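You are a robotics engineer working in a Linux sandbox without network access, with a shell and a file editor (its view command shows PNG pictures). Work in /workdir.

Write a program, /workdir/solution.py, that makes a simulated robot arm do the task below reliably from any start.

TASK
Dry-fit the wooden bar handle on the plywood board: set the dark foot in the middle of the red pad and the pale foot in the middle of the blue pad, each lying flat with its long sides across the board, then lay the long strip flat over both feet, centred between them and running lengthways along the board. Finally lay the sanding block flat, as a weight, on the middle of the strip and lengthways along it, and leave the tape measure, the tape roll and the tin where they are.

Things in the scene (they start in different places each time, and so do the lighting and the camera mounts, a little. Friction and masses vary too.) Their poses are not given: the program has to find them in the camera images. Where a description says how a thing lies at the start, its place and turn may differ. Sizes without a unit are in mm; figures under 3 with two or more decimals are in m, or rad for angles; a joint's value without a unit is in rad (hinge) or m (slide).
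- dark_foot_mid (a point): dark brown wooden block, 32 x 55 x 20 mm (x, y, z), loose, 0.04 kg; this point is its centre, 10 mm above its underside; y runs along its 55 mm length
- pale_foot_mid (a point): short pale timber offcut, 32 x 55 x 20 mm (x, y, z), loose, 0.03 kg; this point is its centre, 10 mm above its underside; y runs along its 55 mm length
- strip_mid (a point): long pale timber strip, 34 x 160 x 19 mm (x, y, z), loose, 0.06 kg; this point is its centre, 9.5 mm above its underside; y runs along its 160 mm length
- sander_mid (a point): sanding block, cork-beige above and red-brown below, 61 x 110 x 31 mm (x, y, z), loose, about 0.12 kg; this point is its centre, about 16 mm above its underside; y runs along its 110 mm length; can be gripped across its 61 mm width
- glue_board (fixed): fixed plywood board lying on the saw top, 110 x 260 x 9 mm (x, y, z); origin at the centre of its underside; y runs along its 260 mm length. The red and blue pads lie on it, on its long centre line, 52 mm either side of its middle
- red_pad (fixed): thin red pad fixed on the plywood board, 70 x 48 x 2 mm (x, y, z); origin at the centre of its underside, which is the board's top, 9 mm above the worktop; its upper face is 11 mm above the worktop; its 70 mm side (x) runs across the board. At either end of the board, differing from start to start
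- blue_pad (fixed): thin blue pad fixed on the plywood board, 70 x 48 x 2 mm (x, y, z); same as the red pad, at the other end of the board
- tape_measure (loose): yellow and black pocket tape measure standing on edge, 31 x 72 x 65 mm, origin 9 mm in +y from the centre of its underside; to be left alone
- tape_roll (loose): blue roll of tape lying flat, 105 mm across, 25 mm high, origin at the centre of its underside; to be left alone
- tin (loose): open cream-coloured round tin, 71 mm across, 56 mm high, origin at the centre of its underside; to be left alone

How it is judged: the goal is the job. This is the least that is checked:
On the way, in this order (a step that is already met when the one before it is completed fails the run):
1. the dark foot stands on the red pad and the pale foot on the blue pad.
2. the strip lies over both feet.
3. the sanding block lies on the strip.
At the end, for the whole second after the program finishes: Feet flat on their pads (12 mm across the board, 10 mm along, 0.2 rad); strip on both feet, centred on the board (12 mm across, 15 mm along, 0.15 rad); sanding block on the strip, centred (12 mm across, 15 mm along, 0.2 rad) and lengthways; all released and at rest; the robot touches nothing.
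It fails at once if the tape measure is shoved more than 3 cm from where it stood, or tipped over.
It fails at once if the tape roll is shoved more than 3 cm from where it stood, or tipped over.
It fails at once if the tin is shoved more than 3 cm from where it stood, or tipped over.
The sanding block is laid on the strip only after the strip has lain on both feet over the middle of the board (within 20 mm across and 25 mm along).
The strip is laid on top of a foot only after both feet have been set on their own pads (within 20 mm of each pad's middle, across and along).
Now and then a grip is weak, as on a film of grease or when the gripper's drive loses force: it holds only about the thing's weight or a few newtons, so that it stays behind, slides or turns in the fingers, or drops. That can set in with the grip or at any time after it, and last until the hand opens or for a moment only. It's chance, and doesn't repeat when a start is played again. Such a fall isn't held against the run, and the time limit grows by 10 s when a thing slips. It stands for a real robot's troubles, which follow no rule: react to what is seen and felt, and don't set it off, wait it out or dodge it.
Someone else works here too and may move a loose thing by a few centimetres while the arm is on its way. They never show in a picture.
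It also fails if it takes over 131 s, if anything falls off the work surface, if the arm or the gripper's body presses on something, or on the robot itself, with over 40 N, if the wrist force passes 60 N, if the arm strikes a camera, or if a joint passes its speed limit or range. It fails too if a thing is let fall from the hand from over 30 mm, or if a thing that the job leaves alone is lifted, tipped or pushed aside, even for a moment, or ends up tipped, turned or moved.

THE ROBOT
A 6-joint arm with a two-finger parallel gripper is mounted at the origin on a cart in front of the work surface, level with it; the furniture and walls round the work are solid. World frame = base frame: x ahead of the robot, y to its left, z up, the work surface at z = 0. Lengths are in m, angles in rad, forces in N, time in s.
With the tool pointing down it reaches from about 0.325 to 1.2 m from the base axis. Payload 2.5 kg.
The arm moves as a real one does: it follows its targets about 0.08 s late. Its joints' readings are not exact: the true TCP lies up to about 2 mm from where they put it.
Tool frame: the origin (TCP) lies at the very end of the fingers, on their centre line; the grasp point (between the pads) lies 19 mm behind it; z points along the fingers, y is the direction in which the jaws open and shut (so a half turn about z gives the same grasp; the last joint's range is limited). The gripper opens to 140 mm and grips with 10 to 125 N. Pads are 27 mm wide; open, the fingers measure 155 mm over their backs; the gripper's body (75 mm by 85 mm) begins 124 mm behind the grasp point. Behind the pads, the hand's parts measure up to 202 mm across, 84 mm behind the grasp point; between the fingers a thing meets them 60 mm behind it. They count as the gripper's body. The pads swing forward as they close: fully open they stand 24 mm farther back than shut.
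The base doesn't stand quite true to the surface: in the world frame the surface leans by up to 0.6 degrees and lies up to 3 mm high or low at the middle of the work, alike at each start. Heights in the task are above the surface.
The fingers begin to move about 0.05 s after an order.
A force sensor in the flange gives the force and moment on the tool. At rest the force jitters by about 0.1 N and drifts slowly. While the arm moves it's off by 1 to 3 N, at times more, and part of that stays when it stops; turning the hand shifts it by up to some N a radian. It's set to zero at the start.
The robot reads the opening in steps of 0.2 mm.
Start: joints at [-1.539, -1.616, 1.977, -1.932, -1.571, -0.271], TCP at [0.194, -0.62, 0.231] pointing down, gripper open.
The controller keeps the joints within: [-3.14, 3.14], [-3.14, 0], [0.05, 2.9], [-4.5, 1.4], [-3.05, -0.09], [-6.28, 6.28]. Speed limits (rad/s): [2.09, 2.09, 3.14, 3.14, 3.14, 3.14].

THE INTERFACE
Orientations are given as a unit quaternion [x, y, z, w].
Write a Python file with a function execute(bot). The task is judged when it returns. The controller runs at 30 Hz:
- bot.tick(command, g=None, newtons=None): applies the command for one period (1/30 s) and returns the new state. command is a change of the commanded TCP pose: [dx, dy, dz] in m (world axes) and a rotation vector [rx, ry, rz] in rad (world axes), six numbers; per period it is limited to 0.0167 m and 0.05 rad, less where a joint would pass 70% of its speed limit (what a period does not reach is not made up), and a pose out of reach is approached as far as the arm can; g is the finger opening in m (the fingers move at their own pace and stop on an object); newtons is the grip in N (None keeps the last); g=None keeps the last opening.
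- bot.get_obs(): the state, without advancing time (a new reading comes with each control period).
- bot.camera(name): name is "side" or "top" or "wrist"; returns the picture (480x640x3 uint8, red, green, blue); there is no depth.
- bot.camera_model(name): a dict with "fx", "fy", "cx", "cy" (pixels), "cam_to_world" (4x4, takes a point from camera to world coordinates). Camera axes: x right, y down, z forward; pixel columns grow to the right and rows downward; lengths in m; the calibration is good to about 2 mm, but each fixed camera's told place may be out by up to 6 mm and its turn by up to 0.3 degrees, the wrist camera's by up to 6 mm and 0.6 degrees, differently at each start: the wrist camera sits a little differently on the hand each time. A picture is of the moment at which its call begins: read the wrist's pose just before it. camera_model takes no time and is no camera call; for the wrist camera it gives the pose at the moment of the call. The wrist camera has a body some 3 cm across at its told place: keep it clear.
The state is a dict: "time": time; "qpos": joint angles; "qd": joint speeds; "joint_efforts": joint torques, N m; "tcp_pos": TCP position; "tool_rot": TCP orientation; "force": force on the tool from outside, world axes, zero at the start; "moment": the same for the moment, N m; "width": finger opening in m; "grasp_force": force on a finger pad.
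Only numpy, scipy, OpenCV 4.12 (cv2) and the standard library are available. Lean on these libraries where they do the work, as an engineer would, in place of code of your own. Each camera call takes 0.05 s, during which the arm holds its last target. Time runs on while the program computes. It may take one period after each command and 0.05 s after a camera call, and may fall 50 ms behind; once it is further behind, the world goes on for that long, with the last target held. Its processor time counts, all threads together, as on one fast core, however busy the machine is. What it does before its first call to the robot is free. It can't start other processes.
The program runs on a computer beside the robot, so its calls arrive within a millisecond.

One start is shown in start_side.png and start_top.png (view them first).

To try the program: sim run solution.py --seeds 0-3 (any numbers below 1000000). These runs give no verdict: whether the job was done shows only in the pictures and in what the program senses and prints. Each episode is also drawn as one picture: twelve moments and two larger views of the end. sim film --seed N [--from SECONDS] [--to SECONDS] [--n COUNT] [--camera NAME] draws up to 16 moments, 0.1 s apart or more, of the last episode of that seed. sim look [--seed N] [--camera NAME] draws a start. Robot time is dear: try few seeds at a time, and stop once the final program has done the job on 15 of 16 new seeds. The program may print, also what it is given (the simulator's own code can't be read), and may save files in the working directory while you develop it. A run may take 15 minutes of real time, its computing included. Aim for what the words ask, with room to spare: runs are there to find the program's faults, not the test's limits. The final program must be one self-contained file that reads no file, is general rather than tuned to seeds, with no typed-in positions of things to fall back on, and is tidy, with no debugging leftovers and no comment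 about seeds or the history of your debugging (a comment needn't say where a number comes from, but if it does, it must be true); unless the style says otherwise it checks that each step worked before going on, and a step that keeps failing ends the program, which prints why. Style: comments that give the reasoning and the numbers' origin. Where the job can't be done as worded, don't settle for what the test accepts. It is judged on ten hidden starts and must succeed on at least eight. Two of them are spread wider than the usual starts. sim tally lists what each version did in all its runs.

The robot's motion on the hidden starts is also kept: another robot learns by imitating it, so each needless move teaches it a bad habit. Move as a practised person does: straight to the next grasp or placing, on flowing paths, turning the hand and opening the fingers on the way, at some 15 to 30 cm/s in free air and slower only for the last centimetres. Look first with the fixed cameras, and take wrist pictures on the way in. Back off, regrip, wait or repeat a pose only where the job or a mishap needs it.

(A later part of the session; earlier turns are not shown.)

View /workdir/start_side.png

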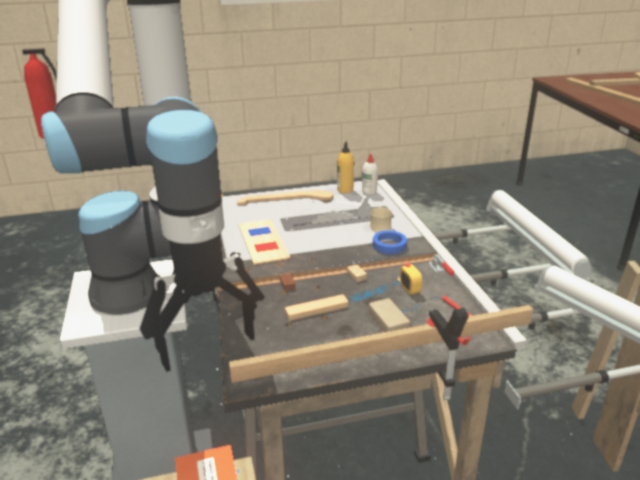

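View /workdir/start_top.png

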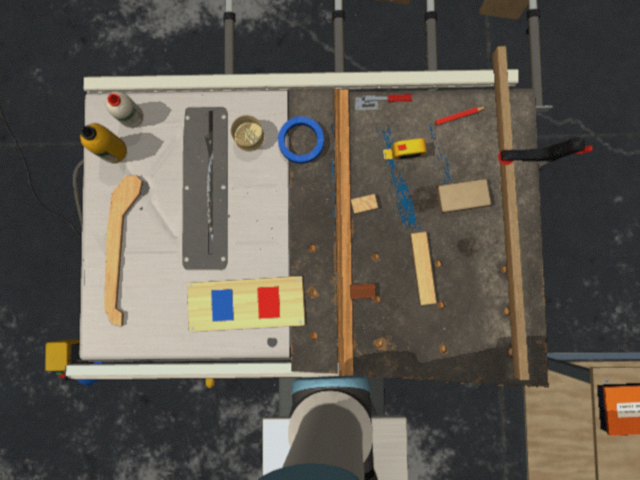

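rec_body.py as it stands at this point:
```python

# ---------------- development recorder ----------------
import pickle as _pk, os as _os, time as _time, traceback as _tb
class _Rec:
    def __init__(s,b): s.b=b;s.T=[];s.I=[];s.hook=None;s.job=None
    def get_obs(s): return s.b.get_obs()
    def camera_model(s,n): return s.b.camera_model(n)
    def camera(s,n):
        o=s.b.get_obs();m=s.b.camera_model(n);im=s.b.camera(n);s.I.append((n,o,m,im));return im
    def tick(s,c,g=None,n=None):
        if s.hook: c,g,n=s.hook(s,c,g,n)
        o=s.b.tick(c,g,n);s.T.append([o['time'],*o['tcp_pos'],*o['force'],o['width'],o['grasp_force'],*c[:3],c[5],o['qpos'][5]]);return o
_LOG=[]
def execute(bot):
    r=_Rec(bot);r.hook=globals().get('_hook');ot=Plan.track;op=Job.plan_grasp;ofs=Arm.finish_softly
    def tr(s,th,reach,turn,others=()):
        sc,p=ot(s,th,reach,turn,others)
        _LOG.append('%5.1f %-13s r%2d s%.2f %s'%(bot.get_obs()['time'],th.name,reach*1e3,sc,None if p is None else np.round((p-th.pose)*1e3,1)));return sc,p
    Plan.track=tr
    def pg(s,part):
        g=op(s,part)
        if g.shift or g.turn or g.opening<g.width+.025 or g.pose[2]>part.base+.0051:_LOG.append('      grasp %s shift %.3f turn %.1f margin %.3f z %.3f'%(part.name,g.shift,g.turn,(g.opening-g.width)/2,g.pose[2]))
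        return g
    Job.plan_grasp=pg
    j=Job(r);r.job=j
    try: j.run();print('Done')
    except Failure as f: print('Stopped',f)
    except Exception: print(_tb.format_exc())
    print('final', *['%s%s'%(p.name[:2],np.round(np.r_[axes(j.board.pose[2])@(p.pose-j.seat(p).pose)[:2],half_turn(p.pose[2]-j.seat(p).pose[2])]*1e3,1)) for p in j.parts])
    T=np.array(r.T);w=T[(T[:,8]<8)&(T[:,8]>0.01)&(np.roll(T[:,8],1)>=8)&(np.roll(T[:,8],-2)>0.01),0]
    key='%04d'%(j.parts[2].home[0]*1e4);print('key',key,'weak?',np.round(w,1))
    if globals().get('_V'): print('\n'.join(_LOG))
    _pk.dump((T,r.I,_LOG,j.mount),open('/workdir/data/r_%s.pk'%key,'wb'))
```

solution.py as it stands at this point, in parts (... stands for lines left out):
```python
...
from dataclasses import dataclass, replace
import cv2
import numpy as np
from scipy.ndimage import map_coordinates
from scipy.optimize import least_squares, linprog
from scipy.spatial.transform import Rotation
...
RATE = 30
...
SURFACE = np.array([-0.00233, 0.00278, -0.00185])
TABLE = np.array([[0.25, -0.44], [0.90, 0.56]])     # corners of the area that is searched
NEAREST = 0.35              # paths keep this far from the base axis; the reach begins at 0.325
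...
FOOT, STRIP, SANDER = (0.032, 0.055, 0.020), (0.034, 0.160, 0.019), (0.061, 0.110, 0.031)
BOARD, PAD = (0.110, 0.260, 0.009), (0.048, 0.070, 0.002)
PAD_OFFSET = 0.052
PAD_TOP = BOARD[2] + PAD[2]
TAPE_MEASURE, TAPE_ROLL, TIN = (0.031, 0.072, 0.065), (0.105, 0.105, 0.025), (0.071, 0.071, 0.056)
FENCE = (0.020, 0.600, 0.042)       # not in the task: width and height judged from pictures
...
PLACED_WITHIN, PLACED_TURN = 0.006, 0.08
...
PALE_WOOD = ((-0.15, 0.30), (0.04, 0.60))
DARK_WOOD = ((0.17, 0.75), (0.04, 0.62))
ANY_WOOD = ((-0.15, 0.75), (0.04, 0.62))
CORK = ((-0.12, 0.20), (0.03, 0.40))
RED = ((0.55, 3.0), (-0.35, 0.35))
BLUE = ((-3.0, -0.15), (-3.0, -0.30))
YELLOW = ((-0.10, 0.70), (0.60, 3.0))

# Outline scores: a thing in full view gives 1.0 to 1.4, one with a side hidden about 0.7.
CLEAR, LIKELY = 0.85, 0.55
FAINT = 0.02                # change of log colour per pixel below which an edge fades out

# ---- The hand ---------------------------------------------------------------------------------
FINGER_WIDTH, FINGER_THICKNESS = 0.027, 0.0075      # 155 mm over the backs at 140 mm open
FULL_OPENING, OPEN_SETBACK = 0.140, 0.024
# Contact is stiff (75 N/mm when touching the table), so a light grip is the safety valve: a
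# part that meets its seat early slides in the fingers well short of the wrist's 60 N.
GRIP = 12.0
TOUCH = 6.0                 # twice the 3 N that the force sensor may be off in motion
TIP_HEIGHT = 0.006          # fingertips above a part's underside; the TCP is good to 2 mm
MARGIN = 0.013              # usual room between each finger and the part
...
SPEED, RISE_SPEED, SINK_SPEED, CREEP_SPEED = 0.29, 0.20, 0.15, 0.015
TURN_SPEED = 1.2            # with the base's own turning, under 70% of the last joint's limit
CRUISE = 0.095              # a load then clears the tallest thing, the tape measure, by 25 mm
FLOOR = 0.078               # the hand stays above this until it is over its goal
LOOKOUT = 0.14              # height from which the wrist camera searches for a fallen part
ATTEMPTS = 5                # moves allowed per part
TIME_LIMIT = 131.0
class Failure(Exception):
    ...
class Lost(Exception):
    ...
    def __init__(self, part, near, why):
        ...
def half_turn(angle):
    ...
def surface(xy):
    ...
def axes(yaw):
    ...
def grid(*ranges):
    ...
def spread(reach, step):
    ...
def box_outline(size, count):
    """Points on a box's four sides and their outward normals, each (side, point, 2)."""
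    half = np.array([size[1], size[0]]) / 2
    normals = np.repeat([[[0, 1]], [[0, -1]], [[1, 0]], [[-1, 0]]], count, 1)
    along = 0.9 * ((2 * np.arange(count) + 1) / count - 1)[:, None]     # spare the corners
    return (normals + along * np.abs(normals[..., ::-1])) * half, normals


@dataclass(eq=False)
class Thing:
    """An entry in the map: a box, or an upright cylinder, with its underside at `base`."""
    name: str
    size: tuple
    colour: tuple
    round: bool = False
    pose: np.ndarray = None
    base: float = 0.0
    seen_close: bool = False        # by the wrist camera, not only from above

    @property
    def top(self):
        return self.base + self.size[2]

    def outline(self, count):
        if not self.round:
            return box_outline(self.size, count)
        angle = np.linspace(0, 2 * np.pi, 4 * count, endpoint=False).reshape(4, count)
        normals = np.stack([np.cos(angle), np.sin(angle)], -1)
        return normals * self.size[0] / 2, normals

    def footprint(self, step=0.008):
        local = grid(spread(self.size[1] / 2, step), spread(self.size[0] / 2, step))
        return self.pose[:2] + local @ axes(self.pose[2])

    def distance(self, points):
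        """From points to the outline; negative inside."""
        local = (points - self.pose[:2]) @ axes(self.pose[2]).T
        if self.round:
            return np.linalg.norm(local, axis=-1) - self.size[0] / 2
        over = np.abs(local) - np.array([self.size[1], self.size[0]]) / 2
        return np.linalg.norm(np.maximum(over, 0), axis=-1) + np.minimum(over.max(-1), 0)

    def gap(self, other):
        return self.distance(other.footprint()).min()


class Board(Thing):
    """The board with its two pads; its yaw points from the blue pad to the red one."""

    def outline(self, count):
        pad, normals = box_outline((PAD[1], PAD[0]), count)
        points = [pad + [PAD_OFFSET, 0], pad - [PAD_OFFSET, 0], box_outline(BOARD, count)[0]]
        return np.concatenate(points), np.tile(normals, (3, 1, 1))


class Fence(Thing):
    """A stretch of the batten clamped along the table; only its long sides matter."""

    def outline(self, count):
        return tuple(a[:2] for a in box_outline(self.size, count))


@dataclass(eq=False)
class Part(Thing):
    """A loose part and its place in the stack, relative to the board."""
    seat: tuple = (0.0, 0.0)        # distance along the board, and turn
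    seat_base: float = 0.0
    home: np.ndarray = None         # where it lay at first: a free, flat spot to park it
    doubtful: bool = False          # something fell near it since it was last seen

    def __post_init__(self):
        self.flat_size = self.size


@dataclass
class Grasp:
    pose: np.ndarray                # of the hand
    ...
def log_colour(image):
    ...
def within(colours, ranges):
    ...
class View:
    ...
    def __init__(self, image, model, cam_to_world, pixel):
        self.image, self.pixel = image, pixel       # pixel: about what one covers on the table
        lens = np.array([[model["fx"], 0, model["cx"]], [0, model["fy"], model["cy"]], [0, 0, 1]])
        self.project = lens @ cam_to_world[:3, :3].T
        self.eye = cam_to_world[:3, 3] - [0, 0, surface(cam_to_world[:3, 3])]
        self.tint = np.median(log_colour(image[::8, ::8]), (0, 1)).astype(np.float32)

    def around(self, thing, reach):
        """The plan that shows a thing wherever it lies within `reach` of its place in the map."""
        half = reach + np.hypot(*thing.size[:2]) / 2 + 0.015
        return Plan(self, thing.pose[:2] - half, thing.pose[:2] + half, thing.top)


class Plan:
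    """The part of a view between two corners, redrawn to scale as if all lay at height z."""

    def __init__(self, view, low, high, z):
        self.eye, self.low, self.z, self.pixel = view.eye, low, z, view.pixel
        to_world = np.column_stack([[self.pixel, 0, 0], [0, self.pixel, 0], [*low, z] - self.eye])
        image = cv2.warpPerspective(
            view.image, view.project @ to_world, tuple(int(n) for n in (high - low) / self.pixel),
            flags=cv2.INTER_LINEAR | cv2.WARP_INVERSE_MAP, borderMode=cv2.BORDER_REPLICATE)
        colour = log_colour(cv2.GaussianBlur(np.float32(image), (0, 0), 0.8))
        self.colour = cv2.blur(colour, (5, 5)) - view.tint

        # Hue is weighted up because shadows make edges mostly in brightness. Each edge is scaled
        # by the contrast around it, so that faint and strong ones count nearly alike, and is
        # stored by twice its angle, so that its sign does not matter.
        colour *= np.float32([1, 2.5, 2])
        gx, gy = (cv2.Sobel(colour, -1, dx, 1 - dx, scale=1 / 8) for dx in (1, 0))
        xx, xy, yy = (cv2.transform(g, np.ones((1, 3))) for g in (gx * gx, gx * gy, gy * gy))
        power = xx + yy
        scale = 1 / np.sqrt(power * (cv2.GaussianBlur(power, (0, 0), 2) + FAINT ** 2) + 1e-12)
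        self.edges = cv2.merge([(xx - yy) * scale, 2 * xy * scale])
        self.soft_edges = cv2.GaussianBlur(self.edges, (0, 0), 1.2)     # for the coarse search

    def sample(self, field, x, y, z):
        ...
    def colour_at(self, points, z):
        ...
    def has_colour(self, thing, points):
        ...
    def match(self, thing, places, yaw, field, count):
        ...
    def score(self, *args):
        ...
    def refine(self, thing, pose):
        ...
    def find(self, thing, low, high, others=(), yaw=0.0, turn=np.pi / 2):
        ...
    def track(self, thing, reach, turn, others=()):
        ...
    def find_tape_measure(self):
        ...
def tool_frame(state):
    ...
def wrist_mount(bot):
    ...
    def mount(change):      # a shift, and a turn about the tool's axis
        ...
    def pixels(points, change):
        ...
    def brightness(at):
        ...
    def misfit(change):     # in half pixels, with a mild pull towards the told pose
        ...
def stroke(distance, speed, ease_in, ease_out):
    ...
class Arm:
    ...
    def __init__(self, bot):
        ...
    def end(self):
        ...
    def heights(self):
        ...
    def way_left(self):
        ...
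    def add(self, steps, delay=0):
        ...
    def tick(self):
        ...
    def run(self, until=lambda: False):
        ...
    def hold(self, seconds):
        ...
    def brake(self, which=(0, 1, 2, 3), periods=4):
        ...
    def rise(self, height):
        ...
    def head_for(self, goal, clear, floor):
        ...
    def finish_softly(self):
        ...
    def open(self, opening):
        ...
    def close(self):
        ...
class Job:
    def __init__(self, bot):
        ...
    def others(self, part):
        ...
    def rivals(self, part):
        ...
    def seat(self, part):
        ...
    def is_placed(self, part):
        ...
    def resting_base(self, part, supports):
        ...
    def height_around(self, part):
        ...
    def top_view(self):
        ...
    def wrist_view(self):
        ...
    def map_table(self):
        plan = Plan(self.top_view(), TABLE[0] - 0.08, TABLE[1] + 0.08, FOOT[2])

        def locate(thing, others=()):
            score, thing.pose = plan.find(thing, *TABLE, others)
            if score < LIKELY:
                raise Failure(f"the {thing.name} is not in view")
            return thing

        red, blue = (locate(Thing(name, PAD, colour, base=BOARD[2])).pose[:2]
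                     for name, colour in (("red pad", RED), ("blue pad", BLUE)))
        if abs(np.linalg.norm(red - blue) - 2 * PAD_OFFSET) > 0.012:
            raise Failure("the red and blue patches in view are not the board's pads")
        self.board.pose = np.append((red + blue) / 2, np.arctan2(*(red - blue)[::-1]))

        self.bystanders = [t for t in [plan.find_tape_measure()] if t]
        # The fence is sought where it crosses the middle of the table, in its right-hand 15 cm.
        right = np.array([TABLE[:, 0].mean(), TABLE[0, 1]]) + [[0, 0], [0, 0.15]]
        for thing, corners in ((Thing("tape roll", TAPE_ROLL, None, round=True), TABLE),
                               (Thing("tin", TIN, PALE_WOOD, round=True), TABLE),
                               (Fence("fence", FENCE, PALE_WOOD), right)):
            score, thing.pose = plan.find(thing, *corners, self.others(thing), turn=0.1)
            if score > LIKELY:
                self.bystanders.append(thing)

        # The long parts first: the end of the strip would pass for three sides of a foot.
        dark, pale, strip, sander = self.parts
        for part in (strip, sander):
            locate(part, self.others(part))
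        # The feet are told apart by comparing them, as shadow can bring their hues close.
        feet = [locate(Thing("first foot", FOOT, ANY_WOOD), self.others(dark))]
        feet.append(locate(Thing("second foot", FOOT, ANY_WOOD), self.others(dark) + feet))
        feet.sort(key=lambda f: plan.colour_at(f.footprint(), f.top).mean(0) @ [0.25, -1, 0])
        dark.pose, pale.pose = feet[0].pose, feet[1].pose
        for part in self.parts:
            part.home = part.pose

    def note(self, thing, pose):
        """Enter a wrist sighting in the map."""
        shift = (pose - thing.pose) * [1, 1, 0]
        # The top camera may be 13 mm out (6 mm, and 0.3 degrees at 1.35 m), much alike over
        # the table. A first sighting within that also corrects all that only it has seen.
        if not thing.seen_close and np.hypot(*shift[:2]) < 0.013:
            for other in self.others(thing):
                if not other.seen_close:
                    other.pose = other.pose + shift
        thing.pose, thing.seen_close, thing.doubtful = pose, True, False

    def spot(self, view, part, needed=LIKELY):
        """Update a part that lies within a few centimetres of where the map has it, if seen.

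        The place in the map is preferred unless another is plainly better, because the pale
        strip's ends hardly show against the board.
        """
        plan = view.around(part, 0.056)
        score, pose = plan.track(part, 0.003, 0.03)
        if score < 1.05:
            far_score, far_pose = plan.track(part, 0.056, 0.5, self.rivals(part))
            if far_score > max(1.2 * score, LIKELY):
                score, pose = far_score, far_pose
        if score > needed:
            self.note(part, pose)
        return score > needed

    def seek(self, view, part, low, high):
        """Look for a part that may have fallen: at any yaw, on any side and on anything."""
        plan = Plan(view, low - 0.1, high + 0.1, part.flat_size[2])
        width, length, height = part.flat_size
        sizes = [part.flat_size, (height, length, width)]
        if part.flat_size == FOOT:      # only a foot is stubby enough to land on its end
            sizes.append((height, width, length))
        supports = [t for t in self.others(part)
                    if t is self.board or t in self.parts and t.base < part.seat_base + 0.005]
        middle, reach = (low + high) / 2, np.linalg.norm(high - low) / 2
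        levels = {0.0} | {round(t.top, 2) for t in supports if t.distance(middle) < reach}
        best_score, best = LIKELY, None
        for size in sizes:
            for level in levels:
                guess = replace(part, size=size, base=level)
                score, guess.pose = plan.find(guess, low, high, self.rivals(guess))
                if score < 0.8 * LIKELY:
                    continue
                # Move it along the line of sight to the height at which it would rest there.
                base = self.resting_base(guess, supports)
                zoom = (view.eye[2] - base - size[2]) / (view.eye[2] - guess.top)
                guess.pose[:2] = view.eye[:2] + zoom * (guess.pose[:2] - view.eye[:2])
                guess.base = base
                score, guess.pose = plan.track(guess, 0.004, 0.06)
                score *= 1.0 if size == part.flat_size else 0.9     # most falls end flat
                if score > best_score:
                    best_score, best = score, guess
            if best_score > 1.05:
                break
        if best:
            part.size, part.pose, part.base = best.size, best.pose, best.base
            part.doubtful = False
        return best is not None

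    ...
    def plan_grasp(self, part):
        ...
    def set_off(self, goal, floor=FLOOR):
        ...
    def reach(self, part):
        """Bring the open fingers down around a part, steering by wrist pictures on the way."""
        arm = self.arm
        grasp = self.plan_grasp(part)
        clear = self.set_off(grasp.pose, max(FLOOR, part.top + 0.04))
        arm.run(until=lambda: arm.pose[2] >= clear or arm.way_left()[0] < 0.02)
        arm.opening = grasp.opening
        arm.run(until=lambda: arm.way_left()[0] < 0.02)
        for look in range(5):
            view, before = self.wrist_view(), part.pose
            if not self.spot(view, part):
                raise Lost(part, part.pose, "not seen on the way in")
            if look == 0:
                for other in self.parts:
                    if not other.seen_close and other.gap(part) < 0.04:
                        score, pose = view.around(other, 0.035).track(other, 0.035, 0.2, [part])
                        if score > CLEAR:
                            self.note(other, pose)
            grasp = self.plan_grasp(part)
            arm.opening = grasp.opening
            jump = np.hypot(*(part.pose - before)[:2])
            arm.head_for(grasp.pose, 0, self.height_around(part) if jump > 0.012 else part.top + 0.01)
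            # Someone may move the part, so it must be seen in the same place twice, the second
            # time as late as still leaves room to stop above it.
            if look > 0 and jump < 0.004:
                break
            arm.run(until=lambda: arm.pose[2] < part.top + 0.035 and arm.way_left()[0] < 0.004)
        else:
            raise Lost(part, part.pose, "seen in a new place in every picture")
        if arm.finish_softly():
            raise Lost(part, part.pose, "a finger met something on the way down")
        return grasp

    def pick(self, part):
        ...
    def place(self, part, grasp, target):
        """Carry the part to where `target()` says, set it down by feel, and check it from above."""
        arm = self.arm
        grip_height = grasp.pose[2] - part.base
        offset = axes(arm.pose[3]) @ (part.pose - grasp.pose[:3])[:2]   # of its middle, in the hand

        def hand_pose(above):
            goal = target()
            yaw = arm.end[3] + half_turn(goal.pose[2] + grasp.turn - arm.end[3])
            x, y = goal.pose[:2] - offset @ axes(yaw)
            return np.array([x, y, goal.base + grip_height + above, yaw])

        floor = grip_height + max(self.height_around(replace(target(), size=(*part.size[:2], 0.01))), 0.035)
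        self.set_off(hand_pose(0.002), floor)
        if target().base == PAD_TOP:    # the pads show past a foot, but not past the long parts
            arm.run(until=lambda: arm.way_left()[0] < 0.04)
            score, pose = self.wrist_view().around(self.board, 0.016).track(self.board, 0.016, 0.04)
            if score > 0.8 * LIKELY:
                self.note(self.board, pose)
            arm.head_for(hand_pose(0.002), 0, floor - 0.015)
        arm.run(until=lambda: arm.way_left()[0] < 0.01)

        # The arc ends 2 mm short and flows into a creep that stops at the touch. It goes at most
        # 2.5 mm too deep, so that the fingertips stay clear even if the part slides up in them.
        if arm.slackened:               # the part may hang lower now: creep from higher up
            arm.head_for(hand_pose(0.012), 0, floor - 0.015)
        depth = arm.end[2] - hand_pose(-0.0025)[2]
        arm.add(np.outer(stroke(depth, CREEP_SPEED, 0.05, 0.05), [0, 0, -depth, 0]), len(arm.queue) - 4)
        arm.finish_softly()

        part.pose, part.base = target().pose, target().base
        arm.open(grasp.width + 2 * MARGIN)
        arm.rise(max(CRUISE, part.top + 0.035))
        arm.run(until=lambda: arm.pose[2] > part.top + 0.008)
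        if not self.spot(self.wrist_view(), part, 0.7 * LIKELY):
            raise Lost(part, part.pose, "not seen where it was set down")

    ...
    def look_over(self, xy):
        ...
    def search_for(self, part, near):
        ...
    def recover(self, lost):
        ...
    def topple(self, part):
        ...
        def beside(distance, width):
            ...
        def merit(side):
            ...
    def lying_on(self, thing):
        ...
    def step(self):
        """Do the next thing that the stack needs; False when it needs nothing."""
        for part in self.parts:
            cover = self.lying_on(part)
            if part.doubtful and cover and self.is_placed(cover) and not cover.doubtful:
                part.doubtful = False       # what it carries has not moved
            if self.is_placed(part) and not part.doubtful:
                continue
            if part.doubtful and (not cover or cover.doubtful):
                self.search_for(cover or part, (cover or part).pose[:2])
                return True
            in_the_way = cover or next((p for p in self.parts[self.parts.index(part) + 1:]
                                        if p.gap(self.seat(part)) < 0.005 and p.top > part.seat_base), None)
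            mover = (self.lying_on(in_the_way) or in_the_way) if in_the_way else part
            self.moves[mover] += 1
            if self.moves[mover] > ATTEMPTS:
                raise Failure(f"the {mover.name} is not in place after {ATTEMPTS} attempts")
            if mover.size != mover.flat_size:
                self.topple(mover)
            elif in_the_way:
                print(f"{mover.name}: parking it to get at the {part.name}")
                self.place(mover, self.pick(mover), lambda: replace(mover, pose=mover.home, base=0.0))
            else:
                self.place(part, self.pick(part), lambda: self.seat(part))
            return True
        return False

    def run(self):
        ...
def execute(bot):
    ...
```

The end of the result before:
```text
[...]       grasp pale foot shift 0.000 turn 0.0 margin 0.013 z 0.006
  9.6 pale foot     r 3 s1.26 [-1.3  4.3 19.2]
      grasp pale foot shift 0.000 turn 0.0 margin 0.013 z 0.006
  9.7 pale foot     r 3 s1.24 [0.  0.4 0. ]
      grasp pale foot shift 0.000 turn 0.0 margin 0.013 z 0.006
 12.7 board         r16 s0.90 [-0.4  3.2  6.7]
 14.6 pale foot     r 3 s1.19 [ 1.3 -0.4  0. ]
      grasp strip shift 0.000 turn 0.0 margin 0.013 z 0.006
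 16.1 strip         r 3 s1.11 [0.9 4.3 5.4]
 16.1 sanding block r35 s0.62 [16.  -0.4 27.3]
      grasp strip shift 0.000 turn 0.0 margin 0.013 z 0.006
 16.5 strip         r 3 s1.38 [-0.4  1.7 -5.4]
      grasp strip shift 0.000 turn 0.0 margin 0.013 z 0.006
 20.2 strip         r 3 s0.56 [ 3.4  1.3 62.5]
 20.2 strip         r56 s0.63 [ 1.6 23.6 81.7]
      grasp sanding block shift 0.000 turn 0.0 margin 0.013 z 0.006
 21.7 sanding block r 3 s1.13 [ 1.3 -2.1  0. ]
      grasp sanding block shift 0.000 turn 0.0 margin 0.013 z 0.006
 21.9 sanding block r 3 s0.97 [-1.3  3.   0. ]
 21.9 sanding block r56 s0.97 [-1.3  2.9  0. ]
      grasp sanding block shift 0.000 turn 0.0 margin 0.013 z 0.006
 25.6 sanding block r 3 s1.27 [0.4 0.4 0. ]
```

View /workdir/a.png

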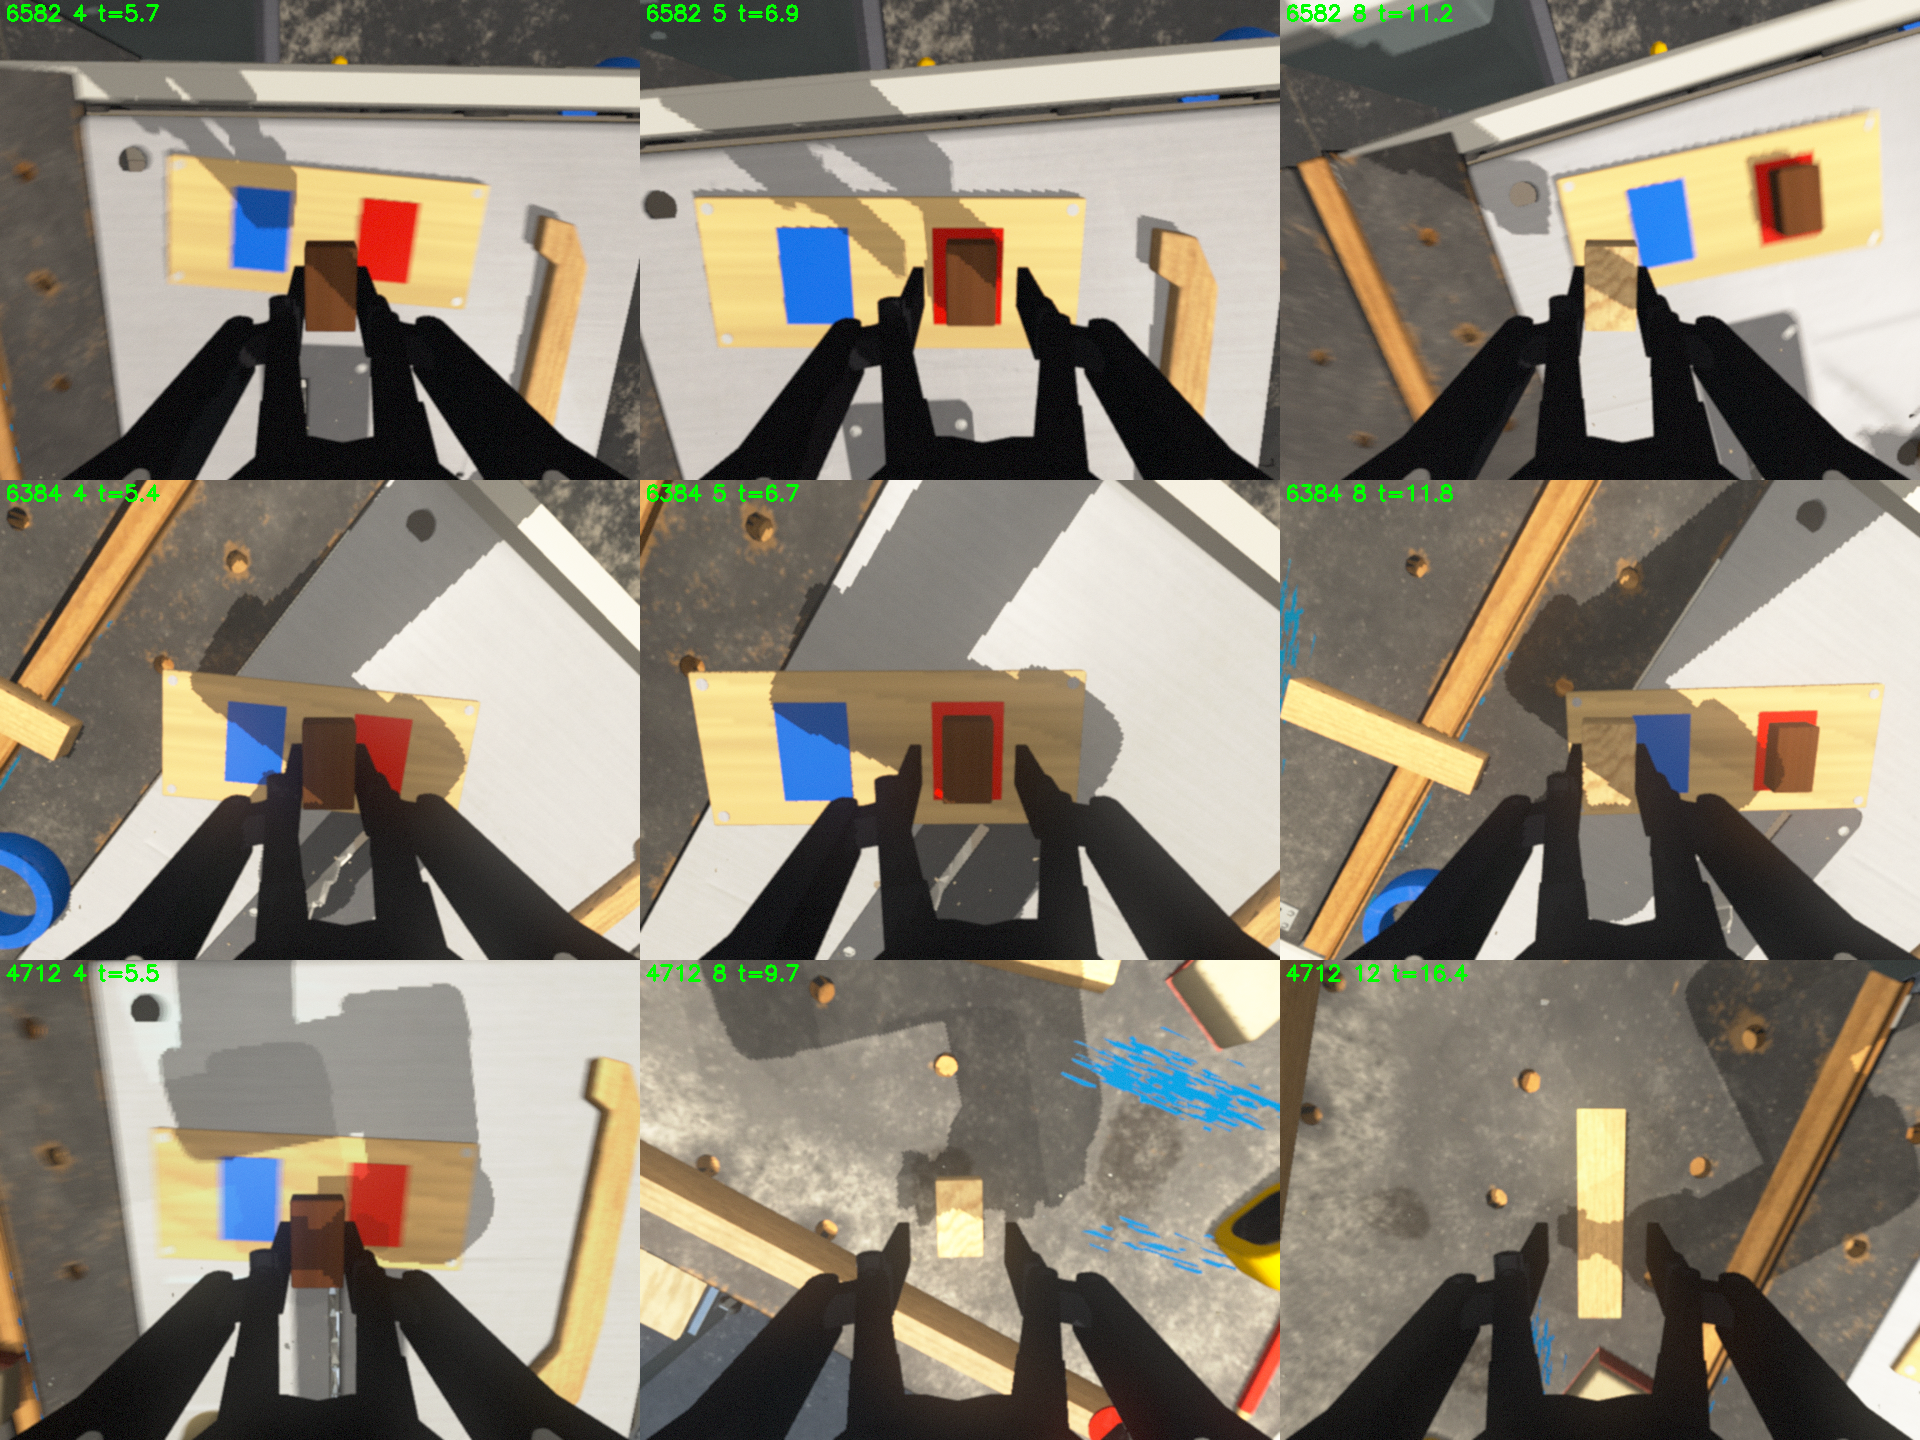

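```bash
cd /workdir; cat > t3.py <<'E'
import pickle,cv2,numpy as np,glob,solution as S
D=[]
for f in sorted(glob.glob('data/r_*')):
    T,I,L,M=pickle.load(open(f,'rb'))
    for n,o,m,im in I:
        if n=='wrist' and .055<o['width']<.062 and .04<o['tcp_pos'][2]<.058 and o['tcp_pos'][1]>.05 and o['time']>14 and o['tcp_pos'][0]<.58 and np.interp(o['time']-.4,T[:,0],T[:,7])<.045:
            F=S.tool_frame(o);D.append((f,S.View(im,m,F@M,.0013),np.r_[F[:2,3],np.arctan2(F[1,0],F[0,0])]))
if __name__=='__main__':
  ims=[d[1].image[100:460,220:430,::-1] for d in D];print([d[0][7:11] for d in D])
  while len(ims)%6:ims.append(ims[0]*0)
  cv2.imwrite('a.png',cv2.resize(np.vstack([np.hstack(ims[i:i+6]) for i in range(0,len(ims),6)]),None,fx=1.5,fy=1.5,interpolation=cv2.INTER_CUBIC))
E
python3 t3.py
```

View /workdir/a.png

```text
['3470', '4125', '4323', '4495', '4686', '4712', '5551', '5578', '5657', '6384', '6483', '6582']
```

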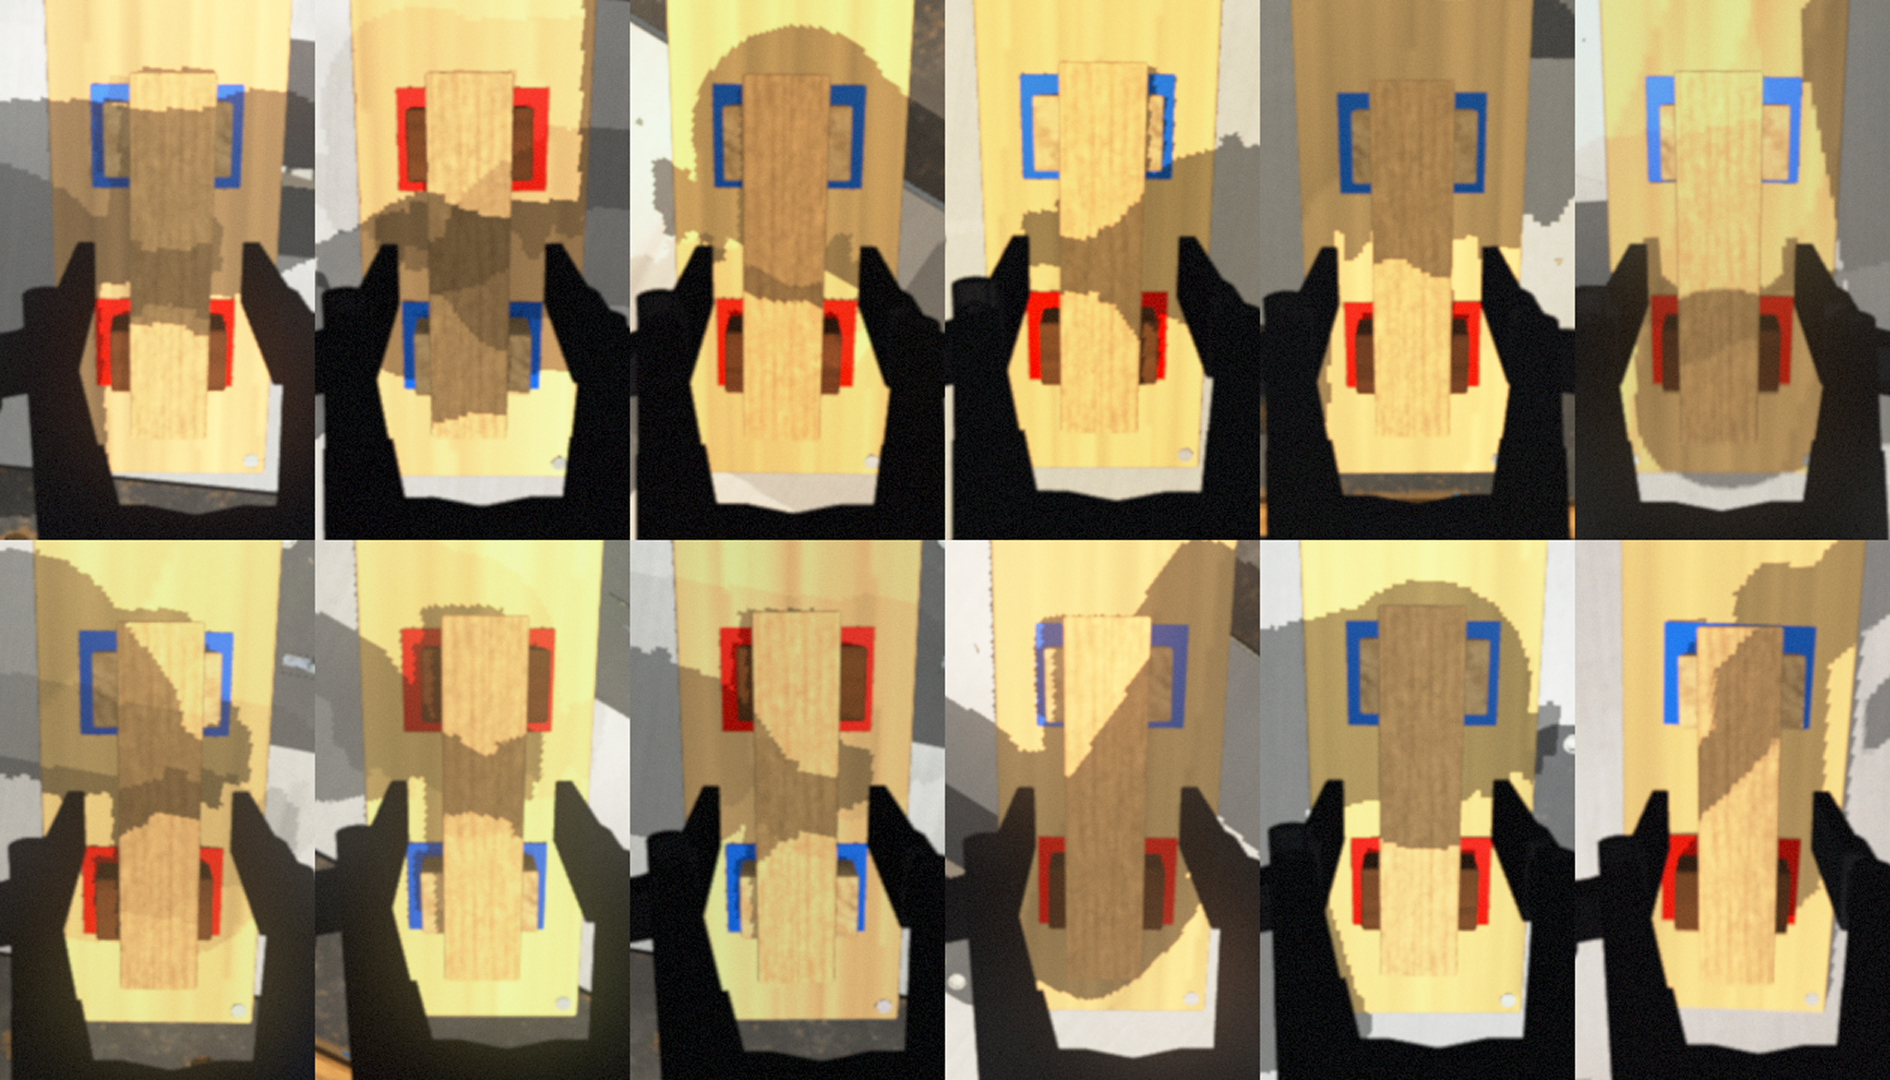

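```bash
cd /workdir; python3 - <<'E'
exec(open('ed.py').read())
rep('''class Fence(Thing):
    """A stretch of the batten clamped along the table; only its long sides matter."""''','''class Bar(Thing):
    """A box that is matched by its long sides alone."""''')
rep('(Fence("fence"','(Bar("fence"')
rep('''    seen_close: bool = False        # by the wrist camera, not only from above
''','''    mapped: np.ndarray = None       # its pose in the top camera's first picture
    seen_close: bool = False        # by the wrist camera
    doubtful: bool = False          # something has fallen near it since it was last seen
''')
between("    home: np.ndarray = None","\n    def __post_init__","")
rep('''        for part in self.parts:
            part.home = part.pose
''','''        for thing in (self.board, *self.parts, *self.bystanders):
            thing.mapped = thing.pose
''')
rep("pose=mover.home","pose=mover.mapped")
between("    def note(","    def seek(",'''    def note(self, thing, pose):
        """Enter a wrist sighting in the map."""
        thing.pose, thing.seen_close, thing.doubtful = pose, True, False
        # The top camera may be 13 mm out (6 mm, and 0.3 degrees at 1.35 m), much alike over the
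        # table. A smaller difference than that also corrects all that only it has seen.
        shift = (pose - thing.mapped) * [1, 1, 0]
        if np.linalg.norm(shift) < 0.013:
            for other in self.others(thing):
                if not other.seen_close:
                    other.pose = other.mapped + shift

    def spot(self, view, part, needed=LIKELY):
        """Update a part that lies within a few centimetres of its place in the map, if seen."""
        plan = view.around(part, NUDGE)
        score, pose = plan.track(part, 0.003, 0.03)
        if score < 1.05:
            far_score, far_pose = plan.track(part, NUDGE, 0.5, self.rivals(part))
            if far_score > 1.1 * score:
                score, pose = far_score, far_pose
        if score < CLEAR and part.size == STRIP and part.base > 0.005:
            # Against the board the strip's ends can all but vanish. If its long sides are where
            # the map has them, they vouch for it.
            sides = Bar(part.name, STRIP, part.colour, pose=part.pose, base=part.base)
            sides_score, sides_pose = plan.track(sides, 0.003, 0.03)
            if sides_score > LIKELY:
                along = axes(part.pose[2])[0]
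                sides_pose[:2] -= along * (along @ (sides_pose - part.pose)[:2])
                score, pose = sides_score, sides_pose
        if score > needed:
            self.note(part, pose)
        return score > needed

    def spot_board(self, view):
        score, pose = view.around(self.board, 0.016).track(self.board, 0.016, 0.04)
        if score > 0.8 * LIKELY:        # the hand always hides some of its edges
            self.note(self.board, pose)

''')
between("        if target().base == PAD_TOP:","        # The arc ends",'''        arm.run(until=lambda: arm.way_left()[0] < SLOWED)
        if not self.board.seen_close:
            self.spot_board(self.wrist_view())
            arm.head_for(hand_pose(0.002), 0, floor - 0.015)

''')
rep('''        if not self.spot(self.wrist_view(), part, 0.7 * LIKELY):
''','''        view = self.wrist_view()
        if part.base == PAD_TOP:        # the closest, steadiest view of the pads that there is
            self.spot_board(view)
        if not self.spot(view, part):
''')
rep('''        arm.run(until=lambda: arm.pose[2] >= clear or arm.way_left()[0] < 0.02)
        arm.opening = grasp.opening
        arm.run(until=lambda: arm.way_left()[0] < 0.02)
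''','''        arm.run(until=lambda: arm.pose[2] >= clear or arm.way_left()[0] < SLOWED)
        arm.opening = grasp.opening
        arm.run(until=lambda: arm.way_left()[0] < SLOWED)
''')
rep("LOOKOUT = ","""# Pictures wait until the hand is this near its goal: at full speed, blur shifts a fit by 4 mm.
SLOWED = 0.010
LOOKOUT = """)
rep("FAINT = ","NUDGE = 0.056               # how far a part may have been moved and still be followed\nFAINT = ")
save()
t=open('rec_body.py').read().replace('.home[0]','.mapped[0]').replace('part.base+.0051','part.base+.0061');open('rec_body.py','w').write(t)
E
cat > t4.py <<'E'
from t3 import *
np.set_printoptions(precision=1,suppress=True)
for f,v,p in D:
    out=[]
    for d in ([0,0,0],[0,.009,0],[0,-.015,0],[0,0,.15]):
        q=p+np.r_[np.array(d[:2])@S.axes(p[2]),d[2]];b=S.Bar('s',S.STRIP,S.PALE_WOOD,pose=q,base=.031)
        s,r=v.around(b,.05).track(b,.003,.03);out.append('%.2f %s'%(s,None if r is None else np.r_[S.axes(p[2])[1]@(r-p)[:2],r[2]-p[2]]*1e3))
    print(f[7:11],*out,sep='  |  ')
E
python3 t4.py
```

```text
3470  |  0.83 [-1.1 -2.5]  |  0.62 [13.3 13.7]  |  0.53 [-11.5  -2.5]  |  0.60 [ 3.3 92.9]
4125  |  0.97 [0.8 5.4]  |  0.61 [12.1  5.4]  |  0.66 [-12.6  -2.5]  |  0.49 [ -0.3 185.4]
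4323  |  0.94 [1.3 0. ]  |  0.99 [ 1.  -2.5]  |  0.66 [-11.9  -7.9]  |  0.55 [ -0.4 207.1]
4495  |  0.83 [1.1 5.4]  |  0.85 [ 1.5 -2.9]  |  0.58 [-10.9  19.2]  |  0.55 [  2.1 217.9]
4686  |  1.02 [-0.9  0. ]  |  0.63 [10.4 19.2]  |  0.68 [-14.6  -5.4]  |  0.51 [  3.9 136.7]
4712  |  0.73 [ 2.6 51.7]  |  0.64 [ 10.7 -46.3]  |  0.74 [-13.5 -13.3]  |  0.60 [  5.2 136.7]
5551  |  0.81 [-0.7  0. ]  |  0.59 [11.6 46.3]  |  0.54 [-13.8  40.8]  |  0.69 [ 3.6 87.5]
5578  |  1.10 [-1.1  2.5]  |  0.68 [14.3  0. ]  |  0.64 [-11.5 -10.8]  |  0.59 [ -1.  136.7]
5657  |  0.90 [-1.   2.5]  |  0.64 [12.1 -2.5]  |  0.75 [-14.2  10.8]  |  0.55 [  0.1 217.9]
6384  |  0.99 [ 0.8 -5.4]  |  0.57 [12.4 -2.9]  |  0.67 [-12.8  -7.9]  |  0.57 [ 3.9 76.7]
6483  |  1.01 [-0.9 -5.4]  |  0.65 [  9.2 -43.3]  |  0.66 [-14.6   8.3]  |  0.59 [ 2.3 76.7]
6582  |  1.05 [1.4 5.4]  |  0.66 [ 15.3 -13.3]  |  0.57 [-9.3 37.9]  |  0.57 [  0.1 147.1]
```

```bash
cd /workdir; for f in 0.08 0.16; do echo $f; sed "s/^for f,v,p in D:/S.FAINT=$f\nfor f,v,p in D:/" t4.py > t5.py; python3 t5.py; done
```

```text
0.08
3470  |  0.71 [-1.1 -2.5]  |  0.47 [13.3 13.7]  |  0.40 [-11.6  -5.4]  |  0.46 [ 3.4 92.9]
4125  |  0.82 [0.8 5.4]  |  0.49 [12.4  7.9]  |  0.51 [-12.5  -2.5]  |  0.37 [ -1.5 217.9]
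4323  |  0.81 [1.3 0. ]  |  0.84 [ 1.  -2.5]  |  0.48 [-12.3  -5.4]  |  0.50 [ 3.6 76.7]
4495  |  0.69 [ 1.2 -5.4]  |  0.73 [ 1.5 -2.9]  |  0.41 [-10.    2.9]  |  0.40 [  1.8 217.9]
4686  |  0.87 [-0.9  2.9]  |  0.45 [12.  -2.5]  |  0.50 [-13.7   5.4]  |  0.49 [ 2.5 92.9]
4712  |  0.67 [ 0.9 -2.9]  |  0.45 [ 10.7 -46.3]  |  0.52 [-14.2   2.9]  |  0.47 [  5.4 136.7]
5551  |  0.67 [-0.7  0. ]  |  0.51 [ 3.7 73.3]  |  0.39 [-13.8  51.7]  |  0.57 [ 3.6 87.5]
5578  |  0.92 [-1.   2.5]  |  0.60 [  0.2 -35.4]  |  0.46 [-11.6   0. ]  |  0.47 [ -1.  139.2]
5657  |  0.77 [-1.   2.5]  |  0.51 [10.5 16.3]  |  0.58 [-14.2  10.8]  |  0.44 [ 0.5 87.5]
6384  |  0.76 [ 0.8 -5.4]  |  0.77 [ 1.  -2.5]  |  0.48 [-13.   -7.9]  |  0.38 [ -2.9 169.2]
6483  |  0.83 [-0.9 -5.4]  |  0.44 [10.6  2.5]  |  0.48 [-14.1  -7.9]  |  0.51 [ 1.8 76.7]
6582  |  0.84 [1.4 5.4]  |  0.53 [ 2.8 51.7]  |  0.40 [-9.3 37.9]  |  0.50 [ 4.3 76.7]
0.16
3470  |  0.60 [-1.1 -2.5]  |  0.39 [13.3 13.7]  |  0.34 [-11.6  -5.4]  |  0.40 [ 3.3 98.3]
4125  |  0.66 [0.8 5.4]  |  0.41 [12.4  7.9]  |  0.43 [-12.5  -2.5]  |  0.32 [ -1.5 217.9]
4323  |  0.67 [1.3 0. ]  |  0.70 [ 1.  -2.5]  |  0.41 [-12.3  -5.4]  |  0.48 [ 4.  76.7]
4495  |  0.58 [ 1.2 -5.4]  |  0.63 [ 1.5 -2.9]  |  0.35 [-10.   -2.5]  |  0.33 [  1.4 223.3]
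4686  |  0.73 [-0.9  2.9]  |  0.39 [12.  -5.4]  |  0.42 [-13.7   5.4]  |  0.43 [ 2.5 92.9]
4712  |  0.58 [1.2 2.9]  |  0.46 [ 2.6 67.9]  |  0.44 [-13.5 -13.3]  |  0.37 [  5.4 136.7]
5551  |  0.51 [-0.7  0. ]  |  0.41 [ 1.6 51.7]  |  0.36 [-11.  -16.3]  |  0.46 [ 3.8 92.9]
5578  |  0.74 [-1.2  2.5]  |  0.48 [  0.6 -35.4]  |  0.38 [-11.4  -5.4]  |  0.37 [ -0.4 150. ]
5657  |  0.65 [-1.   2.5]  |  0.41 [10.8  5.4]  |  0.48 [-14.2  10.8]  |  0.36 [ -6.4 106.7]
6384  |  0.59 [ 0.8 -5.4]  |  0.59 [ 1.  -2.5]  |  0.40 [-13.   -7.9]  |  0.33 [ -1.5 212.5]
6483  |  0.67 [-0.9 -5.4]  |  0.38 [10.6  2.5]  |  0.41 [-14.2  -7.9]  |  0.46 [ 1.8 76.7]
6582  |  0.65 [1.  5.4]  |  0.45 [ 2.8 51.7]  |  0.33 [-14.6  67.9]  |  0.44 [ 4.3 76.7]
```

```bash
cd /workdir; python3 - <<'E'
exec(open('ed.py').read())
between("FAINT = ","\n# ---- The hand","# Changes of log colour per pixel below which edges fade out: usually, and to ignore wood grain.\nFAINT, GRAIN = 0.03, 0.08\n")
rep("def around(self, thing, reach):","def around(self, thing, reach, faint=FAINT):")
rep("thing.pose[:2] + half, thing.top)","thing.pose[:2] + half, thing.top, faint)")
rep("def __init__(self, view, low, high, z):","def __init__(self, view, low, high, z, faint=FAINT):")
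rep("+ FAINT ** 2)","+ faint ** 2)")
between("            # Against the board the strip","                along = axes",'''            # Against the board the strip's ends can all but vanish, while its long sides show
            # well where they cross the pads. They give all but its place along its length.
            sides = Bar(part.name, STRIP, part.colour, pose=part.pose, base=part.base)
            sides_score, sides_pose = view.around(sides, 0.02, GRAIN).track(sides, 0.02, 0.2)
            if sides_score > LIKELY:
''')
rep("best_score, best = LIKELY, None\n        for size","best_score, best = (LIKELY + CLEAR) / 2, None   # wood grain alone can reach LIKELY\n        for size")
rep("if score < 0.8 * LIKELY:\n                    continue","if score < LIKELY:\n                    continue")
save()
E
cat > t4.py <<'E'
from t3 import *
import time
np.set_printoptions(precision=1,suppress=True)
for f,v,p in D:
    out=[]
    for d in ([0,0,0],[0,.009,0],[0,-.015,0],[0,0,.15],[.015,0,0]):
        j=S.Job.__new__(S.Job);j.board=S.Board('b',S.BOARD,None);j.parts=[];j.bystanders=[]
        q=p+np.r_[np.array(d[:2])@S.axes(p[2]),d[2]];b=S.Part('s',S.STRIP,S.PALE_WOOD,pose=q,base=.031,mapped=q*0)
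        t=time.process_time();ok=j.spot(v,b);r=b.pose;out.append('%d %s'%(ok,np.r_[S.axes(p[2])@(r-p)[:2],r[2]-p[2]]*1e3))
    print(f[7:11],*out,int(1e3*(time.process_time()-t)),sep=' | ')
E
python3 t4.py
cat > inj.py <<'E'
# development only: let go of the load for a moment at a chosen point of the carry
_S={'n':0,'done':set()}
def _hook(r,c,g,n):
    j=r.job
    if j is None: return c,g,n
    a=j.arm
    if _S['n']>0:
        _S['n']-=1;return c,_S['g'],n
    if a.load is not None and a.load.name not in _S['done'] and len(a.queue):
        k=j.parts.index(a.load);rng=np.random.default_rng(int(j.parts[2].mapped[0]*1e4)+k+_SALT)
        mode=rng.choice(_MODES);left=a.way_left()[0];u=rng.random()
        fire={'stay':True,'mid':a.pose[2]>.09 and left<.15+.1*u,'board':a.pose[2]>.07 and left<.03+.12*u,'low':left<.002 and a.pose[2]-a.end[2]<.01+.02*u,'no':False}[mode]
        if fire:
            _S['done'].add(a.load.name);_S['n']=4 if mode!='stay' else 12;_S['g']=a.state['width']+.004
            print('inject',a.load.name,mode,'t=%.1f'%a.state['time'],np.round(a.pose,3));return c,_S['g'],n
    return c,g,n
E
(cat solution.py rec_body.py inj.py; echo "_SALT=0;_MODES=['stay','mid','board','board','low']") > dev.py; sim run dev.py --seeds 18-21
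```

```text
3470 | 1 [-0.  -1.   5.4] | 1 [-0.  -1.1  5.4] | 1 [-0.  -0.9 -6.7] | 1 [-0.1  1.   5.4] | 1 [15.  -1.  -6.7] | 25
4125 | 1 [ 1.4  1.2 -5.4] | 1 [1.5 0.8 5.4] | 1 [1.3 0.5 5.4] | 1 [ 1.4  1.2 -7.5] | 1 [1.6 1.1 5.4] | 17
4323 | 1 [0.  1.1 0. ] | 1 [-0.   1.1 -5.4] | 1 [0. 1. 0.] | 1 [-0.1  0.8  0. ] | 1 [15.  1.  0.] | 24
4495 | 1 [0.  1.2 5.4] | 1 [0.  1.2 0. ] | 1 [-0.   0.9  0. ] | 1 [-0.4  2.5  5.4] | 1 [15.   1.   5.4] | 23
4686 | 1 [-0.  -0.9  0. ] | 1 [-0.2 -0.9  0. ] | 1 [ 0.2 -0.9  0. ] | 1 [-0.  -0.9 -2.1] | 1 [ 0.3 -1.1  0. ] | 16
4712 | 1 [-0.   0.6  0. ] | 1 [-0.   4.7 72.9] | 1 [ -0.  -32.1  44.6] | 1 [ 0.1 -0.9 -0. ] | 1 [ 68.1 -30.3 -19.2] | 18
5551 | 1 [-0.9 -0.3  5.4] | 1 [-0.8  0.2 19.2] | 1 [-0.9 -0.3  5.4] | 1 [-0.9 -0.3  3.3] | 1 [-0.7 -0.4  0. ] | 17
5578 | 1 [-2.  -0.8  2.9] | 1 [-1.6 -1.   0. ] | 1 [-1.8 -1.1  0. ] | 1 [-1.7 -1.3  3.3] | 1 [-2.  -0.9  0. ] | 18
5657 | 1 [-0.  -0.9  5.4] | 1 [-0.  -1.1  5.4] | 1 [ 0. -1.  0.] | 1 [-0.1  0.7  0. ] | 1 [15.  -0.9  5.4] | 25
6384 | 1 [ 0.   0.9 -5.4] | 1 [ 0.   0.9 -5.4] | 1 [0.  0.7 0. ] | 1 [ 0.  -0.2 -5.4] | 1 [15.   0.9 -5.4] | 25
6483 | 1 [  0.8  -0.9 -10.8] | 1 [ 0.9 -0.8 19.2] | 1 [ 0.6 -0.9 -5.4] | 1 [ 0.8 -0.9 -7.5] | 1 [ 0.7 -1.1 19.2] | 16
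6582 | 1 [-1.8  1.2 10.8] | 1 [-1.8  0.9  5.4] | 1 [-2.1  1.4 10.8] | 1 [-1.8  1.2 14.2] | 1 [-1.9  1.4 10.8] | 16
seed 18: ran (31.44 s, 0.24 s of it while the program computed)
  peaks (forces smoothed over 0.04 s; joint_speed as a share of its limit): {'wrist_N': 7.72, 'joint_speed': 0.49}; upsets: ['dark_foot was moved 35 mm at 2.3 s']
  printed:
    inject dark foot board t=5.1 [ 0.389  0.237  0.095 -2.858]
    dark foot: slipped out of the fingers
    inject pale foot board t=15.3 [ 0.42   0.129  0.095 -2.908]
    pale foot: slipped out of the fingers
    Stopped the pale foot is not in place after 5 attempts
    final da[0.8 0.8 3.3] pa[-157.3  -83.9  259.6] st[-486.4 -138.9 -399.6] sa[-337.5 -293.   147.7]
    key 4785 weak? []
seed 19: ran (40.38 s, 1.07 s of it while the program computed)
  peaks (forces smoothed over 0.04 s; joint_speed as a share of its limit): {'wrist_N': 40.55, 'joint_speed': 0.51}
  printed:
    inject dark foot stay t=3.8 [ 0.43  -0.065  0.006 -2.12 ]
    dark foot: slipped out of the fingers
    inject pale foot board t=13.6 [ 0.493  0.123  0.095 -2.809]
    pale foot: slipped out of the fingers
    inject strip board t=22.9 [ 0.465  0.118  0.095 -4.738]
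    strip: slipped out of the fingers
    strip: a finger met something on the way down
    strip: the fingers shut at 0 mm
    strip: the fingers shut at 0 mm
    strip: the fingers shut at 0 mm
    Stopped the strip is not in place after 5 attempts
    final da[  1.6   0.7 -30. ] pa[ 1.1  2.7 30.8] st[-42.1  13.4 -39.7] sa[-498.1   22.  1150.1]
    key 5234 weak? [25.2]
seed 20: ran (71.53 s, 1.53 s of it while the program computed)
  peaks (forces smoothed over 0.04 s; joint_speed as a share of its limit): {'wrist_N': 13.9, 'joint_speed': 0.7}; upsets: ['dark_foot was moved 26 mm at 1.3 s']
  printed:
    inject dark foot board t=5.2 [0.417 0.282 0.079 0.209]
    dark foot: slipped out of the fingers
    inject pale foot board t=18.1 [0.481 0.188 0.084 0.325]
    pale foot: slipped out of the fingers
    pale foot: the fingers shut at 0 mm
    strip: not seen on the way in
    strip: not seen on the way in
    strip: not seen on the way in
    strip: not seen on the way in
    strip: not seen on the way in
    Stopped the strip is not in place after 5 attempts
    final da[-1.5  3.4  1.7] pa[-0.2  2.3  2.5] st[-445.4   25.   -55.1] sa[-624.7  -20.5   68.3]
    key 5512 weak? []
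seed 21: ran (36.13 s, 0.27 s of it while the program computed)
  peaks (forces smoothed over 0.04 s; joint_speed as a share of its limit): {'wrist_N': 18.25, 'joint_speed': 0.46}
  printed:
    inject dark foot board t=5.4 [ 0.459  0.271  0.074 -3.1  ]
    dark foot: slipped out of the fingers
    inject pale foot stay t=13.4 [ 0.65  -0.268  0.006 -3.877]
    pale foot: slipped out of the fingers
    inject strip stay t=22.4 [ 0.662 -0.168  0.006 -4.012]
    strip: slipped out of the fingers
    inject sanding block low t=33.8 [ 0.458  0.247  0.075 -4.748]
    Done
    final da[-0.4 -0.9 10.8] pa[-0.9  0.9  0.8] st[0.  0.  5.4] sa[3.  0.1 0. ]
    key 6694 weak? []
seed 18 drawn, picture: /workdir/pics/film_46_18.png
seed 19 drawn, picture: /workdir/pics/film_46_19.png
seed 20 drawn, picture: /workdir/pics/film_46_20.png
seed 21 drawn, picture: /workdir/pics/film_46_21.png
4 run
```

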